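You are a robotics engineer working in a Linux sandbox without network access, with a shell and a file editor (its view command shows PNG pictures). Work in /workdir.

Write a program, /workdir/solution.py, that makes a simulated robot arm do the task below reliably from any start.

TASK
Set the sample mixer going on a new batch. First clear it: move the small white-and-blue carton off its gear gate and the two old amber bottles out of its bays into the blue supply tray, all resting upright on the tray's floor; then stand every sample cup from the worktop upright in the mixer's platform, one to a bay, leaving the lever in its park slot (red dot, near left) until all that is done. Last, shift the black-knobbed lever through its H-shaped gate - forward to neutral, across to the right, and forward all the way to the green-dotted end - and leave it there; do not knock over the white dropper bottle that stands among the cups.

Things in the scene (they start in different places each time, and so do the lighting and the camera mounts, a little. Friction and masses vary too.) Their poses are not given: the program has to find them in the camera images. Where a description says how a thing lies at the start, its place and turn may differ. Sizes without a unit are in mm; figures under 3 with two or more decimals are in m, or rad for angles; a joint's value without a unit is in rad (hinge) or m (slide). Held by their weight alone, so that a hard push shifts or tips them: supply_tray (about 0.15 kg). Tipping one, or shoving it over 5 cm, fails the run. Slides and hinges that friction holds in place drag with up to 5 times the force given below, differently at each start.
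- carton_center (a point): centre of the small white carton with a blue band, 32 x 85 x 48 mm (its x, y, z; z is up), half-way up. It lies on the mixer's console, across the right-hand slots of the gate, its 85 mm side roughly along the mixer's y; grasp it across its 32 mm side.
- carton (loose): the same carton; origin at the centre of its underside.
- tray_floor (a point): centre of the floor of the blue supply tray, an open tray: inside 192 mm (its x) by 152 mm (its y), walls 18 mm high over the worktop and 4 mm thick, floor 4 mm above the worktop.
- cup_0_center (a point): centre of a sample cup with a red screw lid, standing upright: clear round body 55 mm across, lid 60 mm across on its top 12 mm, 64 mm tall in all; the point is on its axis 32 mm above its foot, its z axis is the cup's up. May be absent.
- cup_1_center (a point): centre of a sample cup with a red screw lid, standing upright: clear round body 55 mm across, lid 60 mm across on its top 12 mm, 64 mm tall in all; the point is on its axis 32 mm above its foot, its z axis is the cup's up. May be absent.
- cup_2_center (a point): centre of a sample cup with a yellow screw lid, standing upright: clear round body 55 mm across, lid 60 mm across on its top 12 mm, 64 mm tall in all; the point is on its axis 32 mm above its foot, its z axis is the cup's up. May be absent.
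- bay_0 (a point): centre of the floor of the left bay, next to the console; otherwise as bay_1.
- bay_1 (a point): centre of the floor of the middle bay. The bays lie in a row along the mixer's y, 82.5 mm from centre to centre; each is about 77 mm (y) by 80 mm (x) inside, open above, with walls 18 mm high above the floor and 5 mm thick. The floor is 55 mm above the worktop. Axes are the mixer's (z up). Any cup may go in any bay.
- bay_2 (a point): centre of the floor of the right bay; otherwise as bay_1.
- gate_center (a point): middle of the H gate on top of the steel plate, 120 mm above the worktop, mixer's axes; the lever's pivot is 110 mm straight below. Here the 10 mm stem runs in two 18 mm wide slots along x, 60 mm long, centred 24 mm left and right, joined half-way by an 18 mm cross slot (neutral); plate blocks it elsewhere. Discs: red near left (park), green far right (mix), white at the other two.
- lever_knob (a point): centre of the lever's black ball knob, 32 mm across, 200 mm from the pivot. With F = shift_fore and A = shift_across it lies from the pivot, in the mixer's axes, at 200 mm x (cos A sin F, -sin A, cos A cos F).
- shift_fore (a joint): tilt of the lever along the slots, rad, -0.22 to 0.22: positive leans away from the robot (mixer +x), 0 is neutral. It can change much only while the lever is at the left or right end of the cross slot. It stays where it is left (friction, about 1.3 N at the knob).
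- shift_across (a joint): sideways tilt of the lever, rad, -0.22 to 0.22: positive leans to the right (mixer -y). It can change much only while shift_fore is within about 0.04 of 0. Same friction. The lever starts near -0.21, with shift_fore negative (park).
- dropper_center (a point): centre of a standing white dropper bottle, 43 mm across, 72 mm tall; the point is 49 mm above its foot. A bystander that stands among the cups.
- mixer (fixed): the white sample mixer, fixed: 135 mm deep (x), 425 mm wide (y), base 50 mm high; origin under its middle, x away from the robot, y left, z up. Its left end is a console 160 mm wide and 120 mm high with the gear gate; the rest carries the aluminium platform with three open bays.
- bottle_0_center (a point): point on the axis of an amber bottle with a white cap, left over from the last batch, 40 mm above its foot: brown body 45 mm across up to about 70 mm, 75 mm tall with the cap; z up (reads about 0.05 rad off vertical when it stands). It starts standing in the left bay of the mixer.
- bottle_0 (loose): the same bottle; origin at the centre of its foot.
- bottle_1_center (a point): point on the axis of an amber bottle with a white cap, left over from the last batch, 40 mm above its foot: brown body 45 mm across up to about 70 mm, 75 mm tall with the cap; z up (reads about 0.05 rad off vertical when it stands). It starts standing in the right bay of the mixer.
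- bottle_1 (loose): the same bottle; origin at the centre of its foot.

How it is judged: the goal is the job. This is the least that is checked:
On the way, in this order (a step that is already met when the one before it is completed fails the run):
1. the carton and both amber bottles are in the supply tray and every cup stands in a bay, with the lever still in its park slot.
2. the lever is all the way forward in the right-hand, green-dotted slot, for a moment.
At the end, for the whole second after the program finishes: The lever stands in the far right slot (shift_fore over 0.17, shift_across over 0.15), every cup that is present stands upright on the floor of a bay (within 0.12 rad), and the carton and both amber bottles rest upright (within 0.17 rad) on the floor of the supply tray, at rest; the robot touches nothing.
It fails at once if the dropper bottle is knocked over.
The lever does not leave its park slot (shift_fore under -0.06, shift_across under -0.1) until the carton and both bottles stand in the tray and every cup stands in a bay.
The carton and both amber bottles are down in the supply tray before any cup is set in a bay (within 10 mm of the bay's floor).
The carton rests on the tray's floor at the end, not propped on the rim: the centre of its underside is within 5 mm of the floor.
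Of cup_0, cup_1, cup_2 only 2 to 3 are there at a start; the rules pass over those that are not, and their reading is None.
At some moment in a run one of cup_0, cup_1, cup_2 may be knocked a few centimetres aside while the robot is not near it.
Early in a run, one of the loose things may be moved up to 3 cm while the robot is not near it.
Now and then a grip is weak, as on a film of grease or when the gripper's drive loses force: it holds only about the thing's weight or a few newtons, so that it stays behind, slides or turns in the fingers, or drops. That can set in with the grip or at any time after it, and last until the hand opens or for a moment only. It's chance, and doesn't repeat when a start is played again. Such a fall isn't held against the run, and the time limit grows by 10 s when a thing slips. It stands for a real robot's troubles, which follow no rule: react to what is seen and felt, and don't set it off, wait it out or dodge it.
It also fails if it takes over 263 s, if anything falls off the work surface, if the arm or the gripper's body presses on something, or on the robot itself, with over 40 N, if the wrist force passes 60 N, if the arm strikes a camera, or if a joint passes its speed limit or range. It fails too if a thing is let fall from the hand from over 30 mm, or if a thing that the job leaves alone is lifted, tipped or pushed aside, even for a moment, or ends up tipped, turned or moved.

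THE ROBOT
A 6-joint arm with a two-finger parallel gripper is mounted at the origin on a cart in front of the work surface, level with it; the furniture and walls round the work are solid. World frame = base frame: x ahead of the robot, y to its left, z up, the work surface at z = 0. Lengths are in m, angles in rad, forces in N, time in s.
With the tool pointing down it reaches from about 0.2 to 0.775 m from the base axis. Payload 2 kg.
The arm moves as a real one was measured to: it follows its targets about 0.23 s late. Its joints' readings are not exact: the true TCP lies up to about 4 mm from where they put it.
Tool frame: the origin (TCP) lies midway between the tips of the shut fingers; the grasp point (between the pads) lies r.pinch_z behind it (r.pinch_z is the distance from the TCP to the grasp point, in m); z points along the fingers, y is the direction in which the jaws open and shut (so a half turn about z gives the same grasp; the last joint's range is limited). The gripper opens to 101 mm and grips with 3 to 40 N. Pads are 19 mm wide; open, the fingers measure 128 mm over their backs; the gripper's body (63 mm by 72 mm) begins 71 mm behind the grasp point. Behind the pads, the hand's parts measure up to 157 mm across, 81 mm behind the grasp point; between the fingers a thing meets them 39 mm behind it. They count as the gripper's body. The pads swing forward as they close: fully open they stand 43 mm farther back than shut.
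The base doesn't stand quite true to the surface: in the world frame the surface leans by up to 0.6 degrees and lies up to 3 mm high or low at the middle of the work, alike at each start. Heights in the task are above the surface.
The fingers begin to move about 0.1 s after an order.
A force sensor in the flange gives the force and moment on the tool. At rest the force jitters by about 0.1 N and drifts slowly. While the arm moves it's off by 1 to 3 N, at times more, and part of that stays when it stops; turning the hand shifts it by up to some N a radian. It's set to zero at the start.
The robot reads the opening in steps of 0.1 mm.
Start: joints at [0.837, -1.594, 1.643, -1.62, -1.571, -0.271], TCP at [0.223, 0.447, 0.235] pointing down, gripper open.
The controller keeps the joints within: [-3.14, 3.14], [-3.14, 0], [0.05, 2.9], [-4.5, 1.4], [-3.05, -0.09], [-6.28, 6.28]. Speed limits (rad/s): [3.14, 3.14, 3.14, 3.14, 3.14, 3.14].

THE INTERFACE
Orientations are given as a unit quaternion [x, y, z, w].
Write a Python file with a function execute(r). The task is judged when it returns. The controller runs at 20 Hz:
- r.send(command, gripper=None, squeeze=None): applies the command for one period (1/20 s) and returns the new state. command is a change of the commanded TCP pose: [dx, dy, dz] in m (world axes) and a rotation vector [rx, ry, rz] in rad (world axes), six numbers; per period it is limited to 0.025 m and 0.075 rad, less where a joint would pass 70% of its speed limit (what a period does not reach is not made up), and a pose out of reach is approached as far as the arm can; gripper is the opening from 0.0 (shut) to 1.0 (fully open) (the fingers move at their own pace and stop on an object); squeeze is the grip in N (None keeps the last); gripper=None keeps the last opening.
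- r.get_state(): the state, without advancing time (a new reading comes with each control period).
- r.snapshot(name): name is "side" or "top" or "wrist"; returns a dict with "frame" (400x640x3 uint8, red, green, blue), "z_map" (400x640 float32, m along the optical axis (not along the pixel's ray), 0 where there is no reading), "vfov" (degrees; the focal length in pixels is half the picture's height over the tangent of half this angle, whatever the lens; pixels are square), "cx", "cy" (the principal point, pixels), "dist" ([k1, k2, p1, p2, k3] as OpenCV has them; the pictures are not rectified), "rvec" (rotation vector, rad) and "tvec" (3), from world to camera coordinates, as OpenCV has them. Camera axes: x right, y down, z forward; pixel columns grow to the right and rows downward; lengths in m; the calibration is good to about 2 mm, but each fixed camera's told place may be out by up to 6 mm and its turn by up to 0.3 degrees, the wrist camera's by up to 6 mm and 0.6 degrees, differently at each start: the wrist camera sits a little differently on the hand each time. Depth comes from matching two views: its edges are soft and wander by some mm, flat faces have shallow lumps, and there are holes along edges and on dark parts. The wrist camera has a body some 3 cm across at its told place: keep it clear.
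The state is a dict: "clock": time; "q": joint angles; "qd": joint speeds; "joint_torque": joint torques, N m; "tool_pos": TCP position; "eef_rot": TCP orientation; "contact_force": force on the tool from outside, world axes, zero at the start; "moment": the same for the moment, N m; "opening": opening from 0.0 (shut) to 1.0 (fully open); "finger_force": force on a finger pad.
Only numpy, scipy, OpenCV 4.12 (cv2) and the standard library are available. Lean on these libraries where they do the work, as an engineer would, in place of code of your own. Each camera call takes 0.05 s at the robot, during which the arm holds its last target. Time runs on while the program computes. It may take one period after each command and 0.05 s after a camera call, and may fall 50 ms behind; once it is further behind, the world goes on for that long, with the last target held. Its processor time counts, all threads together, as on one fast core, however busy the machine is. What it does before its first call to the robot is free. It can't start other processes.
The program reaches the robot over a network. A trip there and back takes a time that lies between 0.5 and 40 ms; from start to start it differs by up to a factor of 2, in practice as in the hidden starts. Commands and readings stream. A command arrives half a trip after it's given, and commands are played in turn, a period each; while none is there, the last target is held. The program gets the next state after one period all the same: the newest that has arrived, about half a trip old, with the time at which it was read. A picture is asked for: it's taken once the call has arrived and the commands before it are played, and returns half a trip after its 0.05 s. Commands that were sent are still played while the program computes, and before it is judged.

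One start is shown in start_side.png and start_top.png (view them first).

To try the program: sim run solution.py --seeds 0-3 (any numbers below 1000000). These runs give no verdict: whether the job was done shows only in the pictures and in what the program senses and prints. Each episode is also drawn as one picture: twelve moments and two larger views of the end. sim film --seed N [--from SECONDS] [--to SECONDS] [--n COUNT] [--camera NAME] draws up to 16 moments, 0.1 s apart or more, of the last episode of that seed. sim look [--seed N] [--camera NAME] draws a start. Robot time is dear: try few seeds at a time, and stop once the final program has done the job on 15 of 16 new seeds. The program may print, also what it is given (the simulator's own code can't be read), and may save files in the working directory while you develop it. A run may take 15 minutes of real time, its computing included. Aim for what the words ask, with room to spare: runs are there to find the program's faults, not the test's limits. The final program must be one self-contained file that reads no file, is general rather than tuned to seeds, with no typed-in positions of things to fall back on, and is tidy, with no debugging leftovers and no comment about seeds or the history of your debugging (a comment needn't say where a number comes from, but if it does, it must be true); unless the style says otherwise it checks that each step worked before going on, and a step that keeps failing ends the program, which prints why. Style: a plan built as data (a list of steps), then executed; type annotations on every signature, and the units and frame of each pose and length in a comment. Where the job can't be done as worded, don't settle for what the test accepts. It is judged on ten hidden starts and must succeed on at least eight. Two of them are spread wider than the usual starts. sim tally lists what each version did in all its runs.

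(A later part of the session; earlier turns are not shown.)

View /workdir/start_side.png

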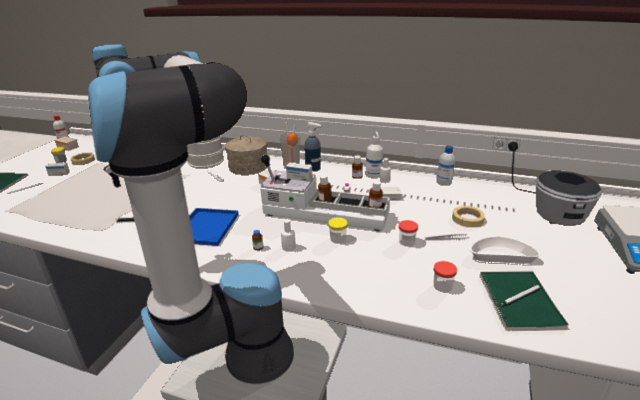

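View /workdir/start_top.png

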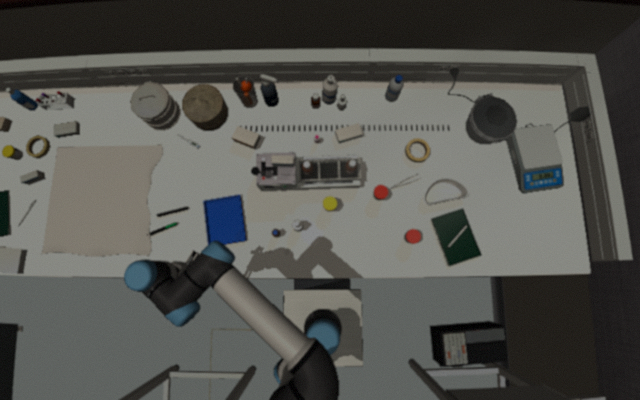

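```bash
cd /workdir; python3 - <<'E'
s=open('solution.py').read()
a=s.index('# --------------------------------------------------------------------------------------------- job')
head=s[:a]
def rep(x,y):
    global head
    assert head.count(x)==1,(x,head.count(x)); head=head.replace(x,y)
rep("from dataclasses import dataclass, field\nfrom typing import Any, Callable, Optional, Sequence","from dataclasses import dataclass\nfrom itertools import product\nfrom typing import Any, Callable, Iterable, Optional, Sequence")
rep('''TOUCH = 4.0            # N, upward force that means a held thing has landed
''','''TOUCH = 4.0            # N, change of wrist force that means a held thing has landed
PITCH_RANGE = (-0.85, 1.05)  # rad; less on the side that brings the camera down
WRIST_BACK = 0.333     # m, TCP to the centre of the arm's wrist
''')
rep('''    @property
    def radius(self) -> float:''','''    @property
    def centre(self) -> Array:
        return np.array([0.0, 0.0, self.height / 2])

    @property
    def radius(self) -> float:''')
rep('''            half = np.array([self.width, self.length, self.height]) / 2
            return box_distance(abs(points - [0, 0, half[2]]) - half)''','''            return box_distance(abs(points - self.centre) - np.array([self.width, self.length, self.height]) / 2)''')
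rep('''                       for radius, low, high in self.cylinders], axis=0)
''','''                       for radius, low, high in self.cylinders], axis=0)

    def depth_below(self, rotation: Rotation) -> float:
        """How far (m) its lowest point lies under its centre when turned so."""
        down = abs(rotation.inv().apply([0.0, 0.0, 1.0]))
        if self.cylinders:
            return float(np.hypot(*down[:2]) * self.width + down[2] * self.height) / 2
        return float(down @ [self.width, self.length, self.height]) / 2
''')
rep('''    name: str
    kind: Kind
    frame: Frame
''','''    name: str
    kind: Kind
    frame: Frame

    @property
    def centre(self) -> Array:
        return self.frame.outward(self.kind.centre)

    @property
    def is_upright(self) -> bool:
        return bool(self.frame.up[2] > np.cos(0.15))


@dataclass(frozen=True)
class Grasp:
    """How the hand takes a thing and lets it go."""
    pose: Array   # hand pose
    grip: float   # m, the thing's width between the pads
    width: float  # m, the opening on the way in and out


def levelling_pitch(held: Frame) -> float:
    """The hand's pitch (rad) at which a thing held so (tool frame) stands upright."""
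    return float(np.arctan2(held.up[0], -held.up[2]))
''')
rep('''    def colour(self, name: str) -> Array:
''','''    def colour(self, name: str) -> Array:
        """Mask of the pixels that are "lid" (red or yellow), "amber", "blue" or "white"."""
''')
rep('''(hue > 100) & (hue < 122) & (sat > 110)''','''(hue > 98) & (hue < 122) & (sat > 95)''')
rep('''    centre = np.array([0, 0, kind.height / 2])

    def moved''','''    def moved''')
rep("guess.outward(centre) + step[:3] - rotation.apply(centre)","guess.outward(kind.centre) + step[:3] - rotation.apply(kind.centre)")
rep('''def knob_position(''','''def wrong_colours(view: View, patch: Array, kind: Kind, frame: Frame) -> float:
    """The share of a patch's pixels whose colour is not what a thing lying so would show."""
    x, _, z = frame.inward(view.points[patch]).T
    if kind is CUP:
        return float(np.mean(view.colour("lid")[patch] != (z > 0.052)))
    if kind is CARTON:
        return float(np.mean(view.colour("blue")[patch] != ((x < -0.013) & (z > 0.034))))
    amber = view.colour("amber")[patch]  # a label hides part of the amber body
    return float(np.mean(amber & (z > 0.068))) if amber.mean() > 0.1 else 1.0


def find_toppled(view: View, patch: Array, thing: Thing) -> tuple[Frame, float]:
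    """The bench frame in which a thing, lying any way, best explains a patch, and how well (to 1)."""
    kind, points = thing.kind, view.points[patch]
    middle, _, heading = bounding_rectangle(points[:, :2])
    top = np.percentile(points[:, 2], 98)
    if kind.cylinders:
        guesses = [Rotation.from_euler("yz", [np.pi / 2, heading + i * np.pi / 4]) for i in range(8)]
        guesses += [Rotation.identity(), Rotation.from_euler("x", np.pi)]
    else:
        guesses = [turn(heading) * rotation for rotation in Rotation.create_group("O")]
        guesses = [guess for guess in guesses if abs(guess.apply([0, 1, 0])[2]) > 0.5
                   or abs(guess.apply([0, 1, 0]) @ turn(heading).apply([0, 1, 0])) > 0.5]
    fits = []
    for guess in guesses:
        centre = np.r_[middle, top - kind.depth_below(guess)]
        frame, share = fit_shape(points, kind, Frame(centre - guess.apply(kind.centre), guess))
        buried = frame.outward(kind.centre)[2] - kind.depth_below(frame.rotation) < -0.008
        # Of two lies that look alike, the one nearer to how it was held is the likelier.
        tumble = 0.0 if kind.cylinders else (frame.rotation * thing.frame.rotation.inv()).magnitude()
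        fits.append((frame, share - wrong_colours(view, patch, kind, frame) - 0.03 * tumble - buried))
    return max(fits, key=lambda fit: fit[1])


def knob_position(''')
rep('''    def around(self, xy: Array, radius: float) -> Array:
        """Bench points (m) of whatever rises from the worktop within `radius` (m) of a place."""
        near = (self.z > 0.008) & (np.linalg.norm(self.xy - xy, axis=-1) < radius)
        return np.c_[self.xy[near], self.z[near]]
''','''    def around(self, xy: Array, radius: float) -> Array:
        """Bench points (m) on whatever rises from the worktop within `radius` (m) of a place."""
        near = (self.z > 0.008) & (np.linalg.norm(self.xy - xy, axis=-1) < radius)
        return np.c_[self.xy[near], self.z[near]]

    def is_new(self, points: Array) -> Array:
        """Mask of the bench points that stand clear above what the map holds."""
        return points[..., 2] > self.highest(CELL)[self.cells(points[..., :2])] + 0.008
''')
rep('''        return np.dstack([self.xy, self.z]).reshape(-1, 3)
''','''        return np.dstack([self.xy, self.z]).reshape(-1, 3)

    def copy(self) -> HeightMap:
        twin = HeightMap()
        twin.z[:] = self.z
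        return twin
''')
a=head.index('    def follow('); b=head.index('    def force_change(')
head=head[:a]+'''    def follow(self, poses: Iterable[Array], speed: float, stop: Optional[Callable[[], bool]] = None,
               ramp: float = 0.4) -> bool:
        """Run through hand poses at `speed` (m/s), easing over `ramp` (s). If `stop` fires, go back
        to where the arm then was and return False."""
        corners = np.array([self.pose, *poses])
        legs = np.diff(corners, axis=0)
        spin = 1.25 if abs(corners[:, 4]).max() < 0.3 else 0.8  # rad/s
        seconds = np.maximum(np.linalg.norm(legs[:, :3], axis=1) / speed, np.linalg.norm(legs[:, 3:], axis=1) / spin)
        times = np.r_[0, np.cumsum(seconds + 1e-6)]
        window = max(round(ramp / PERIOD), 1)
        ticks = np.arange(-window, times[-1] / PERIOD + window + 1) * PERIOD
        path = np.stack([np.convolve(np.interp(ticks, times, column), np.ones(window) / window, "valid")
                         for column in corners.T], axis=1)
        path = np.r_[path, np.tile(corners[-1], (4, 1))]
        for i in range(1, len(path)):
            self.command(path[i])
            if stop is not None and stop():
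                recent = path[max(i - 8, 0):i + 1]
                back = recent[np.argmin(np.linalg.norm(recent[:, :3] - self.hand.origin, axis=1))]
                for pose in np.linspace(self.pose, back, 2 if speed < 0.06 else 7)[1:]:
                    self.command(pose)
                self.wait(0.3)
                return False
        self.settle()
        return True

'''+head[b:]
a=head.index('    def travel('); b=head.index('    def order_jaws(')
head=head[:a]+'''    def travel(self, pose: Array) -> None:
        """Take the empty hand up, across and down to a hand pose."""
        height = max(TRAVEL_Z, min(self.pose[2], pose[2]))
        rise, fall = np.array(self.pose), np.array(pose)
        rise[2], fall[2] = max(rise[2], height), max(fall[2], height)
        # Crossing on an arc about the base keeps the hand away from the robot itself.
        across = np.linspace(rise, fall, 8)
        radius = np.linalg.norm(across[:, :2], axis=1, keepdims=True)
        across[:, :2] *= np.maximum(radius, min(0.33, radius[0, 0], radius[-1, 0])) / radius
        if not self.follow([*across, pose], 0.30, self.force_change(2 * BUMP)):
            raise StepFailed("the hand bumped into something on its way")

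'''+head[b:]
rep('''def pad_setback(''','''def backed_off(pose: Array, distance: float) -> Array:
    """A hand pose drawn back along its fingers by `distance` (m)."""
    return np.r_[pose[:3] - hand_rotation(pose).apply([0, 0, distance]), pose[3:]]


def pad_setback(''')
rep('''@dataclass(frozen=True)
class Frame:''','''def hand_room(pose: Array, width: float, grip: float, points: Array) -> float:
    """The least gap (m) between bench points or the worktop and the hand coming to a pose, open to
    `width` (m) and closing to `grip` (m); negative also if the arm cannot hold that pose."""
    hand = Frame.of_hand(pose)
    wrist = hand.outward([0, 0, -WRIST_BACK])
    reach = np.linalg.norm(wrist[:2])
    if not (REACH[0] < reach < REACH[1] + 0.02 and PITCH_RANGE[0] <= pose[4] <= PITCH_RANGE[1]):
        return -1.0
    # Fingers that point at the base bring the forearm's end down below the wrist.
    underside = wrist[2] - 0.07 + 0.1 * min(hand.up[:2] @ wrist[:2] / reach, 0.0)
    under_wrist = points[np.linalg.norm(points[:, :2] - wrist[:2], axis=1) < 0.2, 2].max(initial=0.0)
    tips = hand.outward([[x, 0, -pad_setback(grip)] for x in (-0.01, 0.01)])[:, 2].min()
    points = points[points[:, 2] > tips - 0.025]
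    gaps = hand_distance(hand.inward(np.r_[points, points * [1, 1, 0.7]]), width, grip)
    return float(min(gaps.min(initial=1.0), tips, underside - under_wrist))


@dataclass(frozen=True)
class Frame:''')
rep('''        self.rays: dict[tuple, Array] = {}
''','''        self.rays: dict[tuple, Array] = {}
        self.pinch: float = r.pinch_z                         # m, fingertips to the pads' middle
''')
rep('''    def order_jaws(self, width: float, squeeze: float = SQUEEZE) -> None:
        """Start the jaws towards an opening (m) with a grip (N)."""
        self.command(self.pose, gripper=min(width / MAX_OPENING, 1.0), squeeze=squeeze)

    def set_jaws(self, width: float, squeeze: float = SQUEEZE) -> None:''','''    def order_jaws(self, width: float, squeeze: Optional[float] = None) -> None:
        """Start the jaws towards an opening (m), with a new grip (N) if one is given."""
        self.command(self.pose, gripper=min(width / MAX_OPENING, 1.0), squeeze=squeeze)

    def set_jaws(self, width: float, squeeze: Optional[float] = None) -> None:''')
rep("**gripper: float)","**gripper: Optional[float])")

tail='''# ------------------------------------------------------------------------------------------- scene

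class Scene:
    """What is known of the mixer, the tray and the loose things, and the looking that finds it out."""

    def __init__(self, robot: Robot) -> None:
        self.robot = robot
        self.map = HeightMap()
        self.map_at_pick = self.map  # the map as it was when a thing was last lifted, less that thing
        self.mixer = self.tray = Frame.flat(0.0, 0.0, 0.0)  # bench frame; set by survey
        self.lever = np.zeros(2)  # rad: fore, across; set by survey
        self.things: list[Thing] = []

    def look(self) -> View:
        """Take a wrist view and enter it in the height map."""
        view = self.robot.view()
        self.map.add(view)
        # The lever overhangs, so a view of what lies under it would wipe it from the map.
        stem = np.linspace(self.mixer.outward(PIVOT), self.mixer.outward(knob_position(*self.lever)), 8)
        for point in stem[4:-1]:
            self.map.raise_to(point + [0, 0, KNOB_RADIUS], 0.007)
        self.map.raise_to(stem[-1] + [0, 0, KNOB_RADIUS], KNOB_RADIUS)
        return view

    def look_at(self, place: Array, yaw: float, z: float = TRAVEL_Z, offset: float = 0.03) -> View:
        """Look down on a bench place (m), the TCP at height `z` and `offset` (m) to its side."""
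        xy = place[:2] - turn(yaw).apply([0, offset, 0])[:2]
        radius = np.linalg.norm(xy)
        xy *= np.clip(radius, REACH[0] + 0.06, REACH[1] - 0.8 * (z - TRAVEL_Z)) / radius
        self.robot.travel(np.r_[xy, z, yaw, 0.0])
        return self.look()

    def look_at_tray(self) -> View:
        view = self.look_at(self.tray.origin, self.tray.yaw, 0.27)
        self.tray = find_tray(view)
        return view

    def look_at_mixer(self, y: float) -> View:
        """Look at the mixer round its own `y` (m) and refine its frame there."""
        view = self.look_at(self.mixer.outward([0, y, 0]), self.mixer.yaw, 0.29, 0.015)
        mixer, share = fit_mixer(view.points[view.solid], self.mixer, (0.003, 0.0012))
        if share < 0.5 or np.linalg.norm(mixer.origin - self.mixer.origin) > 0.012:
            raise StepFailed("the mixer does not look as it did")
        self.mixer = mixer
        return view

    def calibrate(self, rough: Frame) -> list[View]:
        """Find the mixer and the worktop, and correct the wrist camera's mount: what is wrong in
        the mount changes sign when the hand makes a half turn, while the scene stays put.
        `rough` is the mixer's frame as the overhead camera has it. Returns the views taken."""
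        robot = self.robot
        xy = rough.origin[:2] * min(1.0, 0.68 / np.linalg.norm(rough.origin))
        shots = []
        for yaw in (-np.pi, -np.pi / 2, 0.0):
            robot.travel(np.r_[xy, SURVEY_Z, yaw, 0.0])
            shots.append(robot.shoot())
        opposite = (shots[2], shots[0])

        views = [robot.develop(*shot) for shot in opposite]
        to_tool = views[0].hand.rotation.inv()
        lean = (fit_worktop(views[0]) - fit_worktop(views[1])) / 2
        tilt = Rotation.from_rotvec(to_tool.apply([-lean[1], lean[0], 0.0]))
        robot.mount = Frame(np.zeros(3), tilt).times(robot.mount)
        robot.worktop = robot.worktop + np.mean([fit_worktop(robot.develop(*shot)) for shot in opposite], axis=0)

        views = [robot.develop(*shot) for shot in opposite]
        (one, share), (other, other_share) = (
            fit_mixer(view.points[view.solid], rough, (0.008, 0.003, 0.0012)) for view in views)
        shift = (other.origin - one.origin) / 2
        if min(share, other_share) < 0.6 or np.linalg.norm(shift) > 0.018:
            raise StepFailed("the two wrist views of the mixer disagree")
        robot.mount = Frame(robot.mount.origin + to_tool.apply(shift), robot.mount.rotation)
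        self.mixer = Frame.flat(*(one.origin + shift)[:2], (one.yaw + other.yaw) / 2)
        return [robot.develop(*shot) for shot in shots]

    def survey(self) -> None:
        """Find the mixer, the lever, the carton, the bottles, the cups and the tray."""
        overhead = self.robot.view("top")
        views = self.calibrate(spot_mixer(overhead))
        for view in views:
            self.map.add(view)
        self.lever = find_lever(views, self.mixer)
        self.things = []
        for kind, count in ((CARTON, 1), (BOTTLE, 2)):
            frames = distinct([frame for view in views[::-1] for frame in self.upright(view, kind)
                               if self.on_mixer(frame.origin, 0.0)], 0.05)
            if len(frames) != count:
                raise StepFailed(f"found {len(frames)} of {count} {kind.name}(s) on the mixer")
            self.things += [Thing(f"{kind.name} {i + 1}", kind, frame) for i, frame in enumerate(frames)]
        cups = distinct(spot_cups(overhead) + self.upright(views[1], CUP), 0.075)
        if not 2 <= len(cups) <= len(BAY_Y):
            raise StepFailed(f"found {len(cups)} cups")
        self.things += [Thing(f"cup {i + 1}", CUP, frame) for i, frame in enumerate(cups)]
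        blue = np.r_[tray_patch(overhead), tray_patch(self.robot.view("top"))]
        self.tray = Frame.flat(*bounding_rectangle(blue[:, :2])[0], 0.0)
        self.look_at_tray()

    def upright(self, view: View, kind: Kind) -> list[Frame]:
        """The upright things of a kind within reach, less any part of the mixer that looks like one."""
        return [frame for frame in find_upright(view, kind) if np.linalg.norm(frame.origin[:2]) < REACH[1] + 0.03
                and -0.022 < frame.origin[2] - self.ground(frame.origin[None])[0] < 0.012]

    def see_upright(self, thing: Thing, view: View, within: float) -> bool:
        """Update a thing from a view, if it stands `within` (m) of where it was."""
        def gap(frame: Frame, to: Thing) -> float:
            return float(np.linalg.norm(frame.origin[:2] - to.centre[:2]))

        twins = [other for other in self.things if other.kind is thing.kind and other is not thing]
        frames = [frame for frame in self.upright(view, thing.kind) if gap(frame, thing) < within
                  and all(gap(frame, twin) > min(gap(frame, thing), 0.07) for twin in twins)]
        if frames:
            thing.frame = min(frames, key=lambda frame: gap(frame, thing))
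        return bool(frames)

    def see_toppled(self, thing: Thing, view: View) -> bool:
        """Update a thing from a view, if something that has newly appeared fits it, lying any way."""
        fresh = view.solid & self.map_at_pick.is_new(view.points) & (view.points[..., 2] < 0.21)
        fresh &= (np.linalg.norm(view.points[..., :2], axis=-1) < REACH[1] + 0.05) & (view.points[..., 0] > 0.25)
        for other in self.things:
            if other is not thing:
                fresh[fresh] = other.kind.distance(other.frame.inward(view.points[fresh])) > 0.006
        cells = self.map.cells(view.points[fresh, :2])
        taken = np.zeros(self.map.z.shape, np.uint8)
        taken[cells] = 1
        labels = np.zeros(fresh.shape, int)
        labels[fresh] = cv2.connectedComponents(cv2.dilate(taken, np.ones((3, 3), np.uint8)))[1][cells]
        patches = [labels == label for label in np.flatnonzero(np.bincount(labels[fresh]) > 150)]
        patches.sort(key=lambda patch: np.linalg.norm(view.points[patch].mean(axis=0) - thing.centre))
        for patch in patches[:3]:
            if bounding_rectangle(view.points[patch, :2])[1][1] > 0.035:
                frame, score = find_toppled(view, patch, thing)
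                print("   toppled", patch.sum(), round(score, 2), frame.origin.round(3), frame.up.round(2))  # DEV
                if score > 0.6:
                    thing.frame = frame
                    return True
        return False

    def locate(self, thing: Thing) -> None:
        """Look at a thing afresh, searching from higher up if it is not where it was."""
        yaw = self.mixer.yaw

        def seen(view: View, within: float) -> bool:
            return self.see_upright(thing, view, within) or self.see_toppled(thing, view)

        def seen_closely() -> bool:
            return seen(self.look_at(thing.centre, yaw), 0.1)

        before = thing.centre
        if seen_closely() and (np.linalg.norm((thing.centre - before)[:2]) < 0.06 or seen_closely()):
            return
        self.robot.order_jaws(MAX_OPENING)
        searches = [(before, yaw), (before + [0.08, 0, 0], yaw - np.pi / 2), (before, yaw - np.pi),
                    (self.mixer.origin, yaw - np.pi / 2)]
        for place, facing in searches:
            if seen(self.look_at(place, facing, SURVEY_Z + 0.04), 0.6) and seen_closely():
                return
        raise StepFailed(f"{thing.name} is nowhere to be seen")

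    def lift_from_map(self, thing: Thing) -> None:
        points = self.map.points()
        own = thing.kind.distance(thing.frame.inward(points)) < 0.008
        self.map.z.flat[own] = self.ground(points[own])
        self.map_at_pick = self.map.copy()

    def obstacles(self, place: Array, radius: float, but: Thing) -> Array:
        """Bench points (m) of everything within `radius` (m) of a place but one thing."""
        points = self.map.around(place[:2], radius)
        return points[but.kind.distance(but.frame.inward(points)) > 0.006]

    def ground(self, points: Array) -> Array:
        """Height (m) of the mixer or the worktop under bench points."""
        return mixer_height(self.mixer.inward(points)[:, :2], 0.0005)

    def on_mixer(self, points: Array, margin: float) -> Array:
        return (abs(self.mixer.inward(points)[..., :2]) < np.add(MIXER_HALF, margin)).all(axis=-1)

    def bay_of(self, thing: Thing) -> Optional[int]:
        offsets = abs(self.mixer.inward(thing.frame.origin) - [[0, y, BAY_Z] for y in BAY_Y])
        bays = np.flatnonzero((offsets < [0.022, 0.022, 0.006]).all(axis=1))
        return int(bays[0]) if len(bays) and thing.is_upright else None

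    def is_home(self, thing: Thing) -> bool:
        """Whether a thing, as last seen, stands on the floor of a bay (a cup) or of the tray."""
        if thing.kind is CUP:
            return self.bay_of(thing) is not None
        local = self.tray.inward(thing.frame.origin)
        return thing.is_upright and bool((abs(local) < [*(TRAY_HALF - 0.014), TRAY_Z + 0.005]).all())


# ---------------------------------------------------------------------------------------- planning

def roomiest(options: Iterable[tuple[float, Any]], room: Callable[[Any], float], why_not: str) -> Any:
    """The option with the best room (m, counted up to 15 mm) less its cost (m)."""
    ample, best, best_score = 0.015, None, -np.inf
    for cost, option in sorted(options, key=lambda entry: entry[0]):
        if ample - cost <= best_score:
            break
        gap = room(option)
        if gap > 0.001 and min(gap, ample) - cost > best_score:
            best, best_score = option, min(gap, ample) - cost
    if best is None:
        raise StepFailed(why_not)
    return best


def upright_grasps(scene: Scene, thing: Thing) -> list[tuple[float, Grasp]]:
    """Ways to take a standing thing from above, each with its cost (m)."""
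    kind, foot = thing.kind, thing.frame.origin
    if kind.cylinders:
        yaws = scene.mixer.yaw + np.radians(np.arange(-180, 181, 15))
    else:
        yaws = thing.frame.yaw + np.array([-np.pi, 0.0])
    z = foot[2] + kind.tip_z - pad_setback(kind.width)
    return [(0.002 * abs(yaw - scene.mixer.yaw) + 0.4 * (0.020 - margin),
             Grasp(np.r_[foot[:2], z, yaw, 0.0], kind.width, kind.width + margin))
            for yaw, margin in product(yaws, (0.020, 0.010))]


def toppled_grasps(scene: Scene, thing: Thing) -> list[tuple[float, Grasp]]:
    """Ways to take a toppled thing so that pitching the hand turns it towards upright, each with
    its cost (m). Those that can turn it all the way cost least."""
    kind, frame = thing.kind, thing.frame
    if kind.cylinders:
        jaws, grip = np.cross(frame.up, [0, 0, 1]) + [1e-6, 0, 0], 2 * kind.cylinders[0][0]
    else:
        jaws, grip = min(zip(frame.rotation.as_matrix().T, (kind.width, kind.length)),
                         key=lambda side: abs(side[0][2]) + 3 * side[1])
    heading = nearest_angle(np.arctan2(jaws[1], jaws[0]), scene.mixer.yaw, np.pi)
    middle = frame.outward([0, 0, min(kind.height / 2, 0.038)])
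    options = []
    for yaw, pitch, shallow, margin in product((heading, heading - np.copysign(np.pi, heading)),
                                               np.radians(np.arange(-45, 61, 7.5)), (0.008, 0.013), (0.022, 0.012)):
        pose = backed_off(np.r_[middle, yaw, pitch], shallow - scene.robot.pinch - pad_setback(grip))
        final = levelling_pitch(Frame.of_hand(pose).inverse().times(frame))
        if PITCH_RANGE[0] + 0.05 < final < PITCH_RANGE[1] - 0.05:
            cost = 0.004 * max(abs(pitch - 0.1), abs(final - 0.1))
        else:
            cost = 0.02 + 0.004 * (abs(final) if frame.up[2] < -0.7 else abs(pitch))
        options.append((cost + 0.3 * (shallow - margin), Grasp(pose, grip, min(grip + margin, 0.098))))
    return options


def homes(scene: Scene, thing: Thing) -> list[tuple[float, Array, float]]:
    """Where a thing may finally stand: a cost (m), the bench point under it and the hand's yaw."""
    others = [other for other in scene.things if other is not thing]
    if thing.kind is CUP:
        free = sorted(set(range(len(BAY_Y))) - {scene.bay_of(other) for other in others if other.kind is CUP})
        waiting = sum(other.kind is CUP and not scene.is_home(other) for other in others)
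        # With a bay to spare, the cramped one next to the console stays empty.
        floor = scene.mixer.outward([0.0, BAY_Y[free[-1 - waiting]], BAY_Z])
        return [(0.002 * abs(yaw), floor, scene.mixer.yaw + yaw) for yaw in (0.0, -np.pi)]
    # The carton goes to the tray's far end and the bottles side by side at the near end.
    liked = np.array([(0.052, 0.005)] if thing.kind is CARTON else [(-0.038, 0.036), (-0.038, -0.030)])
    limit = TRAY_HALF - np.array([thing.kind.width, thing.kind.length]) / 2 - 0.008
    spots = np.r_[liked, list(product(*(np.linspace(-half, half, 9) for half in limit)))]
    yaws = (0.0, -np.pi) if thing.kind is CARTON else (0.0, -np.pi / 2, -np.pi)
    return [(0.1 * np.linalg.norm(liked - spot, axis=1).min() + 0.002 * abs(yaw) - 0.01 * spot[1],
             scene.tray.outward([*spot, TRAY_Z]), scene.tray.yaw + yaw) for spot, yaw in product(spots, yaws)]


def clear_spots(scene: Scene, near: Array, yaws: Sequence[float]) -> list[tuple[float, Array, float]]:
    """As `homes`, but on bare worktop round a bench point."""
    grid = scene.map
    radius = np.linalg.norm(grid.xy, axis=-1)
    bare = ((grid.highest(0.045) < 0.007) & (grid.highest(0.075) < 0.025)
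            & (grid.xy[..., 0] > 0.35) & (radius > 0.38) & (radius < 0.68))
    spots = grid.xy[::8, ::8][bare[::8, ::8]]
    spots = spots[np.argsort(np.linalg.norm(spots - near[:2], axis=1))[:25]]
    return [(0.04 * np.linalg.norm(spot - near[:2]) + 0.001 * abs(yaw - yaws[0]), np.r_[spot, 0.0], yaw)
            for spot, yaw in product(spots, yaws)]


def resting_pose(kind: Kind, held: Frame, floor: Array, yaw: float, pitch: float) -> Array:
    """The hand pose at which a thing held so (tool frame) rests over a bench point."""
    turned = Frame.of_hand(np.r_[0.0, 0.0, 0.0, yaw, pitch]).times(held)
    stands = turned.up[2] > np.cos(0.15)
    centre = floor + [0, 0, kind.height / 2 if stands else kind.depth_below(turned.rotation)]
    return np.r_[centre - turned.outward(kind.centre), yaw, pitch]


def plan_route(scene: Scene, kind: Kind, hang: float, start: Array, goal: Array) -> Array:
    """Hand poses from over `start` to over `goal` that keep a thing, whose foot is `hang` (m) under
    the TCP, low and wide of whatever it could upset by falling."""
    grid = scene.map.copy()
    standing = grid.z > np.where(scene.on_mixer(grid.points(), 0.01).reshape(grid.z.shape), 0.18, 0.025)
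    risk = np.exp(-(ndimage.distance_transform_edt(~standing) * CELL / 0.075) ** 2)
    for cup in scene.things:
        # A cup on the worktop may have been knocked aside since it was seen.
        if cup.kind is CUP and not scene.is_home(cup) and np.linalg.norm(cup.centre[:2] - start[:2]) > 0.05:
            grid.raise_to(np.r_[cup.centre[:2], CUP.height], CUP.radius + 0.06)
    needed = np.max([grid.highest(kind.radius + 0.012) + hang + 0.018,  # the thing
                     grid.highest(kind.width / 2 + 0.028) + 0.008,      # the fingers
                     grid.highest(kind.width / 2 + 0.048) - 0.020,      # their links
                     grid.highest(0.130) - 0.135], axis=0)              # the camera
    astray = (np.linalg.norm(grid.xy, axis=-1) > REACH[1]) | (grid.xy[..., 0] < min(0.34, start[0], goal[0]))
    coarse = 3
    cost = (1 + 6 * risk + 8 * needed + 50 * astray)[::coarse, ::coarse]
    places = grid.xy[::coarse, ::coarse].reshape(-1, 2)

    index = np.arange(cost.size).reshape(cost.shape)[2:-2, 2:-2].ravel()
    hops = np.array([(0, 1), (1, 0), (1, 1), (1, -1), (1, 2), (2, 1), (1, -2), (2, -1)])
    tails, heads = np.tile(index, len(hops)), ((hops @ [cost.shape[1], 1])[:, None] + index).ravel()
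    weights = np.repeat(np.linalg.norm(hops, axis=1), len(index)) * (cost.flat[tails] + cost.flat[heads])
    first, node = (np.argmin(np.linalg.norm(places - end[:2], axis=1)) for end in (start, goal))
    _, before = dijkstra(sparse.csr_matrix((weights, (tails, heads)), (cost.size, cost.size)),
                         directed=False, indices=first, return_predecessors=True)
    track = [goal[:2]]
    while (node := before[node]) >= 0 and node != first:
        track.append(places[node])
    track = np.array([start[:2], *track[::-1]])

    run = np.r_[0, np.cumsum(np.linalg.norm(np.diff(track, axis=0), axis=1) + 1e-6)]
    along = np.linspace(0, run[-1], int(run[-1] / 0.005) + 2)
    route = np.linspace(start, goal, len(along))
    detour = np.stack([np.interp(along, run, column) for column in track.T], axis=1) - route[:, :2]
    detour = ndimage.gaussian_filter1d(detour, 4, axis=0, mode="nearest")
    route[:, :2] += detour - np.linspace(detour[0], detour[-1], len(along))
    floor = needed[grid.cells(route[:, :2])]
    route[:, 2] = (floor - 0.7 * np.maximum(abs(along - along[:, None]) - 0.015, 0)).max(axis=1)
    return route


def plan_pitched_route(scene: Scene, start: Array, goal: Array) -> Array:
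    """Hand poses from over `start` to over `goal`, high enough for the hand to swing freely."""
    highest = scene.map.highest(0.20)[scene.map.cells(np.linspace(start[:2], goal[:2], 20))].max()
    route = np.array([start, goal])
    route[:, 2] = max(highest + 0.05, start[2], goal[2] + 0.03)
    return route


# --------------------------------------------------------------------------------------------- job

class Job:
    """The actions that the plan's steps call."""

    def __init__(self, r: Any) -> None:
        self.robot = Robot(r)
        self.scene = Scene(self.robot)
        self.load: Optional[Thing] = None      # what the hand holds,
        self.held = Frame.flat(0.0, 0.0, 0.0)  # where that is in the tool frame
        self.grasp = Grasp(self.robot.pose, 0.0, MAX_OPENING)  # and how it was taken

    def see_load(self, thing: Thing) -> None:
        """Measure where the held thing is in the hand."""
        robot, kind = self.robot, thing.kind
        local = np.zeros((0, 3))
        if robot.width > min(self.grasp.grip, kind.top[0]) - 0.008:
            view = robot.view(holding=True)
            local = view.hand.inward(view.points[view.solid & (view.hsv[..., 2] > 30)])
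            local = local[(abs(local[:, 1]) < robot.width / 2) & (local[:, 2] < 0.004)
                          & (kind.distance(self.held.inward(local)) < 0.03)]
        if len(local) < 100:
            thing.frame, self.load = robot.hand.times(self.held), None
            raise StepFailed(f"{thing.name} slipped out of the hand")
        fits = []
        for swing in (0.0, 0.6, -0.6):
            pivot = np.array([0, 0, -robot.pinch - pad_setback(robot.width)])
            rotation = Rotation.from_euler("y", swing)
            fits.append(fit_shape(local, kind, Frame(pivot - rotation.apply(pivot), rotation).times(self.held)))
            if fits[-1][1] > 0.75:
                break
        frame, share = max(fits, key=lambda fit: fit[1])
        moved = frame.outward(kind.centre) - self.held.outward(kind.centre)
        swing = nearest_angle(levelling_pitch(frame) - levelling_pitch(self.held), 0.0, 2 * np.pi)
        print("   held", len(local), round(share, 2), moved.round(4), round(swing, 2), round(robot.width, 4), round(robot.state["finger_force"], 1))  # DEV
        if share < 0.5:
            return
        # The jaws centre the thing and square it, so it can only slide and swing in their plane.
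        rotation = Rotation.from_euler("y", -swing * (abs(swing) > 0.12)) * self.held.rotation
        centre = self.held.outward(kind.centre) + moved * [abs(swing) > 0.12 or abs(moved[0]) > 0.006, 0, 1]
        self.held = Frame(centre - rotation.apply(kind.centre), rotation)

    def approach(self, thing: Thing) -> Grasp:
        """Bring the open hand to just short of a thing, planning again if it has moved."""
        robot, scene = self.robot, self.scene
        for _ in range(3):
            stands, seen = thing.is_upright, thing.centre
            points = scene.obstacles(seen, 0.2 if stands else 0.5, thing)
            grasp = roomiest((upright_grasps if stands else toppled_grasps)(scene, thing),
                             lambda option: hand_room(option.pose, option.width, option.grip, points),
                             f"there is no room for the fingers round {thing.name}")
            print("   grasp", grasp.pose.round(3), grasp.width, round(hand_room(grasp.pose, grasp.width, grasp.grip, points), 4))  # DEV
            robot.order_jaws(grasp.width)
            if not stands:
                robot.travel(backed_off(grasp.pose, 0.07))
                return grasp
            robot.travel(np.r_[grasp.pose[:2], seen[2] + thing.kind.height / 2 + 0.02, grasp.pose[3:]])
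            if not scene.see_upright(thing, scene.look(), 0.08):
                raise StepFailed(f"{thing.name} is not under the hand")
            if np.linalg.norm(thing.centre - seen) < 0.006:
                return Grasp(np.r_[thing.centre[:2], grasp.pose[2:]], grasp.grip, grasp.width)
        raise StepFailed(f"{thing.name} does not keep still")

    def pick(self, thing: Thing) -> None:
        """Grip a thing, lift it a little and see that it comes along."""
        robot, centre = self.robot, thing.kind.centre
        self.grasp = grasp = self.approach(thing)
        robot.move(grasp.pose, 0.08)
        robot.set_jaws(0.0, SQUEEZE)
        self.scene.lift_from_map(thing)
        if abs(robot.width - grasp.grip) > 0.008:
            raise StepFailed(f"the jaws closed to {robot.width:.3f} m on {thing.name}")
        self.held = Frame.of_hand(grasp.pose).inverse().times(thing.frame)
        self.load, taken = thing, self.held.outward(centre)
        robot.move(grasp.pose + [0, 0, 0.012, 0, 0], 0.06)
        self.see_load(thing)
        if self.held.outward(centre)[2] > taken[2] + 0.006 or robot.state["finger_force"] < 0.6 * SQUEEZE:
            robot.follow([grasp.pose], 0.02, robot.force_change(TOUCH), 0.1)
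            self.load = None
            raise StepFailed(f"the grip on {thing.name} is weak")

    def choose_rest(self, thing: Thing, places: list[tuple[float, Array, float]], pitch: float) -> tuple[Array, float]:
        """Of (cost, bench point, yaw) options, the point and yaw with room for the load and the hand."""
        kind, grasp = thing.kind, self.grasp
        points = self.scene.map.around(np.mean([place[1][:2] for place in places] or [np.zeros(2)], axis=0), 0.6)

        def room(place: tuple[Array, float]) -> float:
            pose = resting_pose(kind, self.held, *place, pitch)
            near = points[np.linalg.norm(points[:, :2] - place[0][:2], axis=1) < 0.2 + 0.4 * abs(pitch)]
            rest = Frame.of_hand(pose).times(self.held)
            beside = near[near[:, 2] > place[0][2] + 0.022] * [1, 1, 0] + [0, 0, rest.outward(kind.centre)[2]]
            return min(hand_room(pose, grasp.grip + 0.014, grasp.grip, near),
                       kind.distance(rest.inward(beside)).min(initial=1.0))

        return roomiest([(cost, (floor, yaw)) for cost, floor, yaw in places], room,
                        f"there is no room to set {thing.name} down")

    def carry(self, thing: Thing, floor: Array, yaw: float, pitch: float) -> None:
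        """Take the load to over a bench point, feeling for a failing grip on the way."""
        robot = self.robot
        goal = resting_pose(thing.kind, self.held, floor, yaw, pitch)
        if abs(pitch) < 0.3 and abs(robot.pose[4]) < 0.3 and abs(levelling_pitch(self.held)) < 0.3:
            route = plan_route(self.scene, thing.kind, goal[2] - floor[2], robot.pose, goal)
        else:
            route = plan_pitched_route(self.scene, robot.pose, goal)
        width, grip, bumped = robot.width, robot.state["finger_force"], robot.force_change(BUMP)
        arrived = robot.follow(route, 0.18, lambda: (
            robot.width < width - 0.006 or robot.state["finger_force"] < 0.6 * grip - 1.0 or bumped()))
        self.see_load(thing)
        if not arrived:
            raise StepFailed(f"the grip on {thing.name} gave, or it met something, on the way")

    def set_down(self, thing: Thing, floor: Array, yaw: float, pitch: float) -> None:
        """Lower the load on to a bench point until it is felt to land, and let go."""
        robot = self.robot
        goal = resting_pose(thing.kind, self.held, floor, yaw, pitch)
        above = np.r_[goal[:2], max(robot.pose[2], goal[2] + 0.009), goal[3:]]
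        if robot.follow([above, goal + [0, 0, 0.009, 0, 0]], 0.06, robot.force_change(2 * TOUCH)):
            robot.follow([goal - [0, 0, 0.007, 0, 0]], 0.012, robot.force_change(TOUCH), 0.1)
        print("   touch", round(robot.hand.origin[2] - goal[2], 4), robot.state["clock"])  # DEV
        if robot.hand.origin[2] > goal[2] + 0.012:
            robot.move(above, 0.06)
            raise StepFailed(f"{thing.name} landed on something too high")
        thing.frame = Frame.of_hand(goal).times(self.held)
        self.let_go()

    def let_go(self) -> None:
        """Open the jaws; a pitched hand also draws back, so that it can rise without catching."""
        robot = self.robot
        self.load = None
        robot.set_jaws(max(robot.width, self.grasp.grip) + 0.014)
        if abs(robot.pose[4]) > 0.1:
            robot.move(backed_off(robot.pose, 0.07), 0.1)

    def set_aside(self, thing: Thing) -> None:
        """Put the load on bare worktop: upright if the hand can pitch that far, else on its side."""
        robot = self.robot
        pitch = levelling_pitch(self.held)
        if not PITCH_RANGE[0] <= pitch <= PITCH_RANGE[1]:
            pitch = float(np.clip(pitch - np.copysign(np.pi / 2, pitch), *PITCH_RANGE))
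        yaws = sorted(np.radians(np.arange(-210, 151, 30)), key=lambda yaw: abs(yaw - robot.pose[3]))
        places = clear_spots(self.scene, robot.hand.origin, [robot.pose[3], *yaws])
        floor, yaw = self.choose_rest(thing, places, pitch)
        print("   aside", floor.round(3), round(yaw, 2), round(pitch, 2))  # DEV
        self.carry(thing, floor, yaw, pitch)
        if abs(levelling_pitch(self.held) - pitch) < 0.4:
            pitch = float(np.clip(levelling_pitch(self.held), *PITCH_RANGE))
        self.set_down(thing, floor, yaw, pitch)

    def bring_home(self, thing: Thing) -> None:
        """Put the load, held about upright, where it belongs."""
        floor, yaw = self.choose_rest(thing, homes(self.scene, thing), 0.0)
        self.carry(thing, floor, yaw, 0.0)
        pitch = levelling_pitch(self.held)
        if abs(pitch) > 0.3:
            raise StepFailed(f"{thing.name} has turned in the fingers")
        self.set_down(thing, floor, yaw, pitch)

    def transfer(self, thing: Thing) -> None:
        """Bring a thing to where it belongs, standing it up first if need be, and see it there."""
        robot, scene = self.robot, self.scene
        firm = self.load is thing and robot.state["finger_force"] > 0.6 * SQUEEZE
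        if not (firm and abs(levelling_pitch(self.held)) < 0.3 and abs(robot.pose[4]) < 0.3):
            self.free_hand()
            scene.locate(thing)
            for _ in range(3):
                if not thing.is_upright:
                    self.pick(thing)
                    self.set_aside(thing)
                    scene.locate(thing)
            if not thing.is_upright:
                raise StepFailed(f"{thing.name} will not stand up")
            if scene.is_home(thing):
                return
            self.pick(thing)
        self.bring_home(thing)
        scene.locate(thing)
        if not scene.is_home(thing):
            raise StepFailed(f"{thing.name} does not stand where it was put")

    def free_hand(self) -> None:
        """Leave the hand empty, setting down whatever it still holds."""
        if self.load is not None:
            self.set_aside(self.load)
        elif self.robot.state["finger_force"] > 0.5 or self.robot.pose[2] < TRAVEL_Z - 0.001:
            self.let_go()

    def confirm(self, things: Sequence[Thing], view: View) -> None:
        """Put right any of the things that a view does not show at home."""
        astray = [thing for thing in things
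                  if not (self.scene.see_upright(thing, view, 0.03) and self.scene.is_home(thing))]
        for thing in astray:
            self.transfer(thing)

    def check_tray(self) -> None:
        self.free_hand()
        self.confirm([thing for thing in self.scene.things if thing.kind is not CUP], self.scene.look_at_tray())

    def check_bays(self) -> None:
        """See that the cups stand in their bays and that none is left on the worktop."""
        scene = self.scene
        self.free_hand()
        view = scene.look_at_mixer(BAY_Y[1])
        cups = [thing for thing in scene.things if thing.kind is CUP]
        self.confirm(cups, view)
        for frame in spot_cups(self.robot.view("top")):
            in_tray = (abs(scene.tray.inward(frame.origin)[:2]) < TRAY_HALF).all()
            if len(cups) < len(BAY_Y) and not in_tray and not scene.on_mixer(frame.origin, 0.01):
                if scene.see_upright(cup := Thing(f"cup {len(cups) + 1}", CUP, frame),
                                     scene.look_at(frame.origin, scene.mixer.yaw), 0.08):
                    scene.things.append(cup)
                    raise StepFailed("one more cup stands on the worktop")

    def measure_gate(self) -> None:
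        self.scene.lever = find_lever([self.scene.look_at_mixer(0.09)], self.scene.mixer)

    def shift(self, axis: int, goal: tuple[float, float], accepted: tuple[float, float]) -> None:
        """Push the lever along one axis (0 fore, 1 across) towards `goal` (fore, across; rad), the
        jaws turned so that a pad does the pushing, and see that this angle ends in `accepted`."""
        robot, scene = self.robot, self.scene
        yaw = scene.mixer.yaw - axis * np.pi / 2

        def hand_at(angles: Array) -> Array:
            knob = scene.mixer.outward(knob_position(*angles))
            return np.r_[knob[:2], knob[2] - robot.pinch - pad_setback(2 * KNOB_RADIUS), yaw, 0.0]

        def is_there() -> bool:
            view = scene.look_at(hand_at(scene.lever), yaw, 0.275, 0.02)
            scene.lever = find_lever([view], scene.mixer)
            print("   lever", scene.lever.round(3), robot.state["clock"])  # DEV
            return bool(accepted[0] < scene.lever[axis] < accepted[1])

        robot.set_jaws(0.06)
        if is_there():
            return
        start = hand_at(scene.lever)
        robot.move(np.r_[start[:2], start[2] + 0.06, start[3:]], 0.1)
        robot.move(start, 0.1)
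        robot.set_jaws(0.0, 15.0)
        if abs(robot.width - 2 * KNOB_RADIUS) > 0.006:
            raise StepFailed(f"the jaws closed to {robot.width:.3f} m on the knob")
        # The pads give a little under the lever's drag, so the hand goes a little further.
        end = np.array(goal)
        end[axis] += np.copysign(0.012, goal[axis] - scene.lever[axis])
        done = robot.follow(map(hand_at, np.linspace(scene.lever, end, 10)), 0.03, robot.force_change(18.0), 0.2)
        print("   shift", done, robot.state["contact_force"].round(1))  # DEV
        scene.lever = np.array(goal)
        robot.set_jaws(0.06)
        if not is_there():
            raise StepFailed(f"the lever stands at {scene.lever.round(2)} rad")


# -------------------------------------------------------------------------------------------- plan

@dataclass(frozen=True)
class Step:
    """An action that raises StepFailed unless it has seen that it worked."""
    title: str
    action: Callable[..., Any]
    arguments: tuple = ()
    tries: int = 5


def build_plan(job: Job) -> list[Step]:
    old = [thing for thing in job.scene.things if thing.kind is not CUP]
    cups = [thing for thing in job.scene.things if thing.kind is CUP]
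    return [
        *(Step(f"move {thing.name} to the tray", job.transfer, (thing,)) for thing in old),
        Step("check the tray", job.check_tray),
        Step("measure the bays", job.scene.look_at_mixer, (BAY_Y[1],)),
        *(Step(f"stand {cup.name} in a bay", job.transfer, (cup,)) for cup in cups),
        Step("check the bays", job.check_bays),
        Step("measure the gate", job.measure_gate),
        # Lever angles in rad: axis, (fore, across) to aim at, range accepted on that axis.
        Step("shift forward to neutral", job.shift, (0, (0.0, -0.21), (-0.02, 0.02))),
        Step("shift across to the right", job.shift, (1, (0.0, 0.22), (0.19, 0.30))),
        Step("shift forward to the green dot", job.shift, (0, (0.23, 0.21), (0.20, 0.30))),
    ]


def run(robot: Robot, plan: Sequence[Step]) -> bool:
    """Do the steps in turn; False as soon as one has used up its tries."""
    for step in plan:
        for attempt in range(1, step.tries + 1):
            try:
                step.action(*step.arguments)
                print(f"{robot.state['clock']:5.1f} s  done: {step.title}")
                break
            except StepFailed as reason:
                print(f"{robot.state['clock']:5.1f} s  try {attempt} to {step.title} failed: {reason}")
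        else:
            print(f"Stopping: could not {step.title}.")
            return False
    return True


def execute(r: Any) -> None:
    job = Job(r)
    if run(job.robot, [Step("survey the scene", job.scene.survey, tries=3)]) and run(job.robot, build_plan(job)):
        print("The mixer is loaded and in gear.")
'''
a=head.index('def spot_cups'); b=head.index('def fit_shape')
head=head[:a]+'''def spot_cups(view: View) -> list[Frame]:
    """Rough bench frames of the cups whose lids the overhead view shows."""
    frames = []
    for patch in blobs(view.colour("lid") & view.valid, 90):
        lid = np.median(view.points[patch], axis=0)
        sides = bounding_rectangle(view.points[patch, :2])[1]
        if np.hypot(*lid[:2]) < REACH[1] + 0.05 and 0.04 < lid[2] < 0.09 and 0.04 < sides[0] < 0.075:
            frames.append(Frame.flat(*lid[:2], 0.0))
    return frames


def distinct(frames: Sequence[Frame], apart: float) -> list[Frame]:
    """The frames from left to right, less any within `apart` (m) of an earlier one."""
    kept: list[Frame] = []
    for frame in frames:
        if all(np.linalg.norm((frame.origin - other.origin)[:2]) > apart for other in kept):
            kept.append(frame)
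    return sorted(kept, key=lambda frame: -frame.origin[1])


'''+head[b:]
rep("def find_lever(view: View, mixer: Frame)","def find_lever(views: Sequence[View], mixer: Frame)")
rep("local = mixer.inward(view.points[view.solid])\n    local = local[(abs(local[:, :2] - PIVOT","local = mixer.inward(np.concatenate([view.points[view.solid] for view in views]))\n    local = local[(abs(local[:, :2] - PIVOT")
open('solution.py','w').write(head+tail)
E
python3 - <<'E'
import sys; sys.path.insert(0,'/workdir')
import solution as S, numpy as np
from scipy.spatial.transform import Rotation as R
up=S.Frame.flat(.5,0,0)
for p in (0,.5,-.4):
    h=S.Frame.of_hand(np.array([.5,0,.03,.3,p])).inverse().times(up); print(p,S.levelling_pitch(h), S.levelling_pitch(S.Frame(h.origin,R.from_euler('y',-.2)*h.rotation)))
E
cat > x_lay.py <<'E'

# test harness: lay each sort of thing on its side on the worktop before the real transfer
_old_build=build_plan
def _lay(job,thing,tilt,yaw):
    job.scene.locate(thing)
    for k in range(2):
        job.pick(thing); 
        if k==0:
            job.set_aside(thing); job.scene.locate(thing)
            break
    sc=job.scene; rb=job.robot; kind=thing.kind
    pts=sc.obstacles(thing.centre,.5,thing); grip=(kind.length if kind is CARTON else 2*kind.cylinders[0][0])
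    yaws=[thing.frame.yaw+np.pi/2,thing.frame.yaw-np.pi/2] if kind is CARTON else np.radians(np.arange(-180,150,30))
    opts=[(0,Grasp(backed_off(np.r_[thing.frame.outward([0,0,min(kind.height/2,.038)]),y,.85],.008-rb.pinch-pad_setback(grip)),grip,min(grip+.02,.098))) for y in yaws]
    g=roomiest(opts,lambda o:hand_room(o.pose,o.width,o.grip,pts),'no')
    rb.order_jaws(g.width); rb.travel(backed_off(g.pose,.07)); rb.move(g.pose,.08); rb.set_jaws(0,25); job.grasp=g
    sc.lift_from_map(thing); job.held=Frame.of_hand(g.pose).inverse().times(thing.frame); job.load=thing
    p=.85-np.pi/2
    floor,y=job.choose_rest(thing,clear_spots(sc,rb.hand.origin,list(np.radians(np.arange(-180,150,30))+yaw)),p)
    job.carry(thing,floor,y,p); job.set_down(thing,floor,y,p)
    print('LAID',thing.frame.origin.round(3),thing.frame.up.round(2)); thing.frame=Frame.flat(*floor[:2]+.02,0)
def build_plan(job):
    T=job.scene.things; out=[]
    for t in (T[1],T[3]):
        out+=[Step('lay '+t.name,_lay,(job,t,0,0.3),1),Step('transfer '+t.name,job.transfer,(t,))]
    return out
E
cat > x_drop.py <<'E'

# test harness: open the jaws in mid-carry, once per thing
_old_carry=Job.carry; _done=set()
def _carry(self,thing,floor,yaw,pitch):
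    if thing.name in _done or thing.name not in DROP: return _old_carry(self,thing,floor,yaw,pitch)
    _done.add(thing.name); rb=self.robot; oc=rb.command; n=[0]
    def cmd(pose,**k):
        n[0]+=1
        if n[0]==DROP[thing.name]: print('DROP',rb.hand.origin.round(3),rb.state['clock']); k=dict(gripper=(rb.width+.012)/.101)
        if n[0]==DROP[thing.name]+6: k=dict(gripper=0.)
        oc(pose,**k)
    rb.command=cmd
    try: return _old_carry(self,thing,floor,yaw,pitch)
    finally: rb.command=oc; rb.order_jaws(0.)
Job.carry=_carry
DROP={'carton 1':26,'bottle 1':34,'cup 1':20}
E
python3 mkdev.py x_drop.py; time sim run dev.py --seeds 3
```

```text
0 1.232595164407831e-32 0.19999999999999998
0.5 -0.5 -0.30000000000000004
-0.4 0.4 0.6
seed 3: ran (35.98 s, 6.77 s of it while the program computed)
  peaks (forces smoothed over 0.04 s; joint_speed as a share of its limit): {'wrist_N': 5.28, 'joint_speed': 0.39}
  printed:
    TAG 371283
     11.1 s  done: survey the scene
       grasp [ 0.621  0.151  0.132 -0.076  0.   ] 0.052000000000000005 0.0114
       held 6984 1.0 [-0. -0.  0.] -0.0 0.0316 23.2
    DROP [0.571 0.181 0.245] 18.9583
     19.8 s  try 1 to move carton 1 to the tray failed: carton 1 slipped out of the hand
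       toppled 3270 0.95 [0.498 0.253 0.017] [-0.98  0.21 -0.01]
       toppled 2543 1.0 [0.503 0.251 0.017] [-0.96  0.27  0.02]
       grasp [ 0.495  0.253 -0.003  1.3    0.654] 0.098 0.0086
       held 16335 0.8 [ 0.0127  0.0014 -0.0048] -1.6 0.0844 38.4
     29.4 s  try 2 to move carton 1 to the tray failed: there is no room to set carton 1 down
     29.4 s  try 3 to move carton 1 to the tray failed: there is no room to set carton 1 down
     29.4 s  try 4 to move carton 1 to the tray failed: there is no room to set carton 1 down
     29.4 s  try 5 to move carton 1 to the tray failed: there is no room to set carton 1 down
    Stopping: could not move carton 1 to the tray.
seed 3 drawn, picture: /workdir/pics/film_10_3.png
1 run

real	0m47.340s
user	0m0.030s
sys	0m0.011s
```

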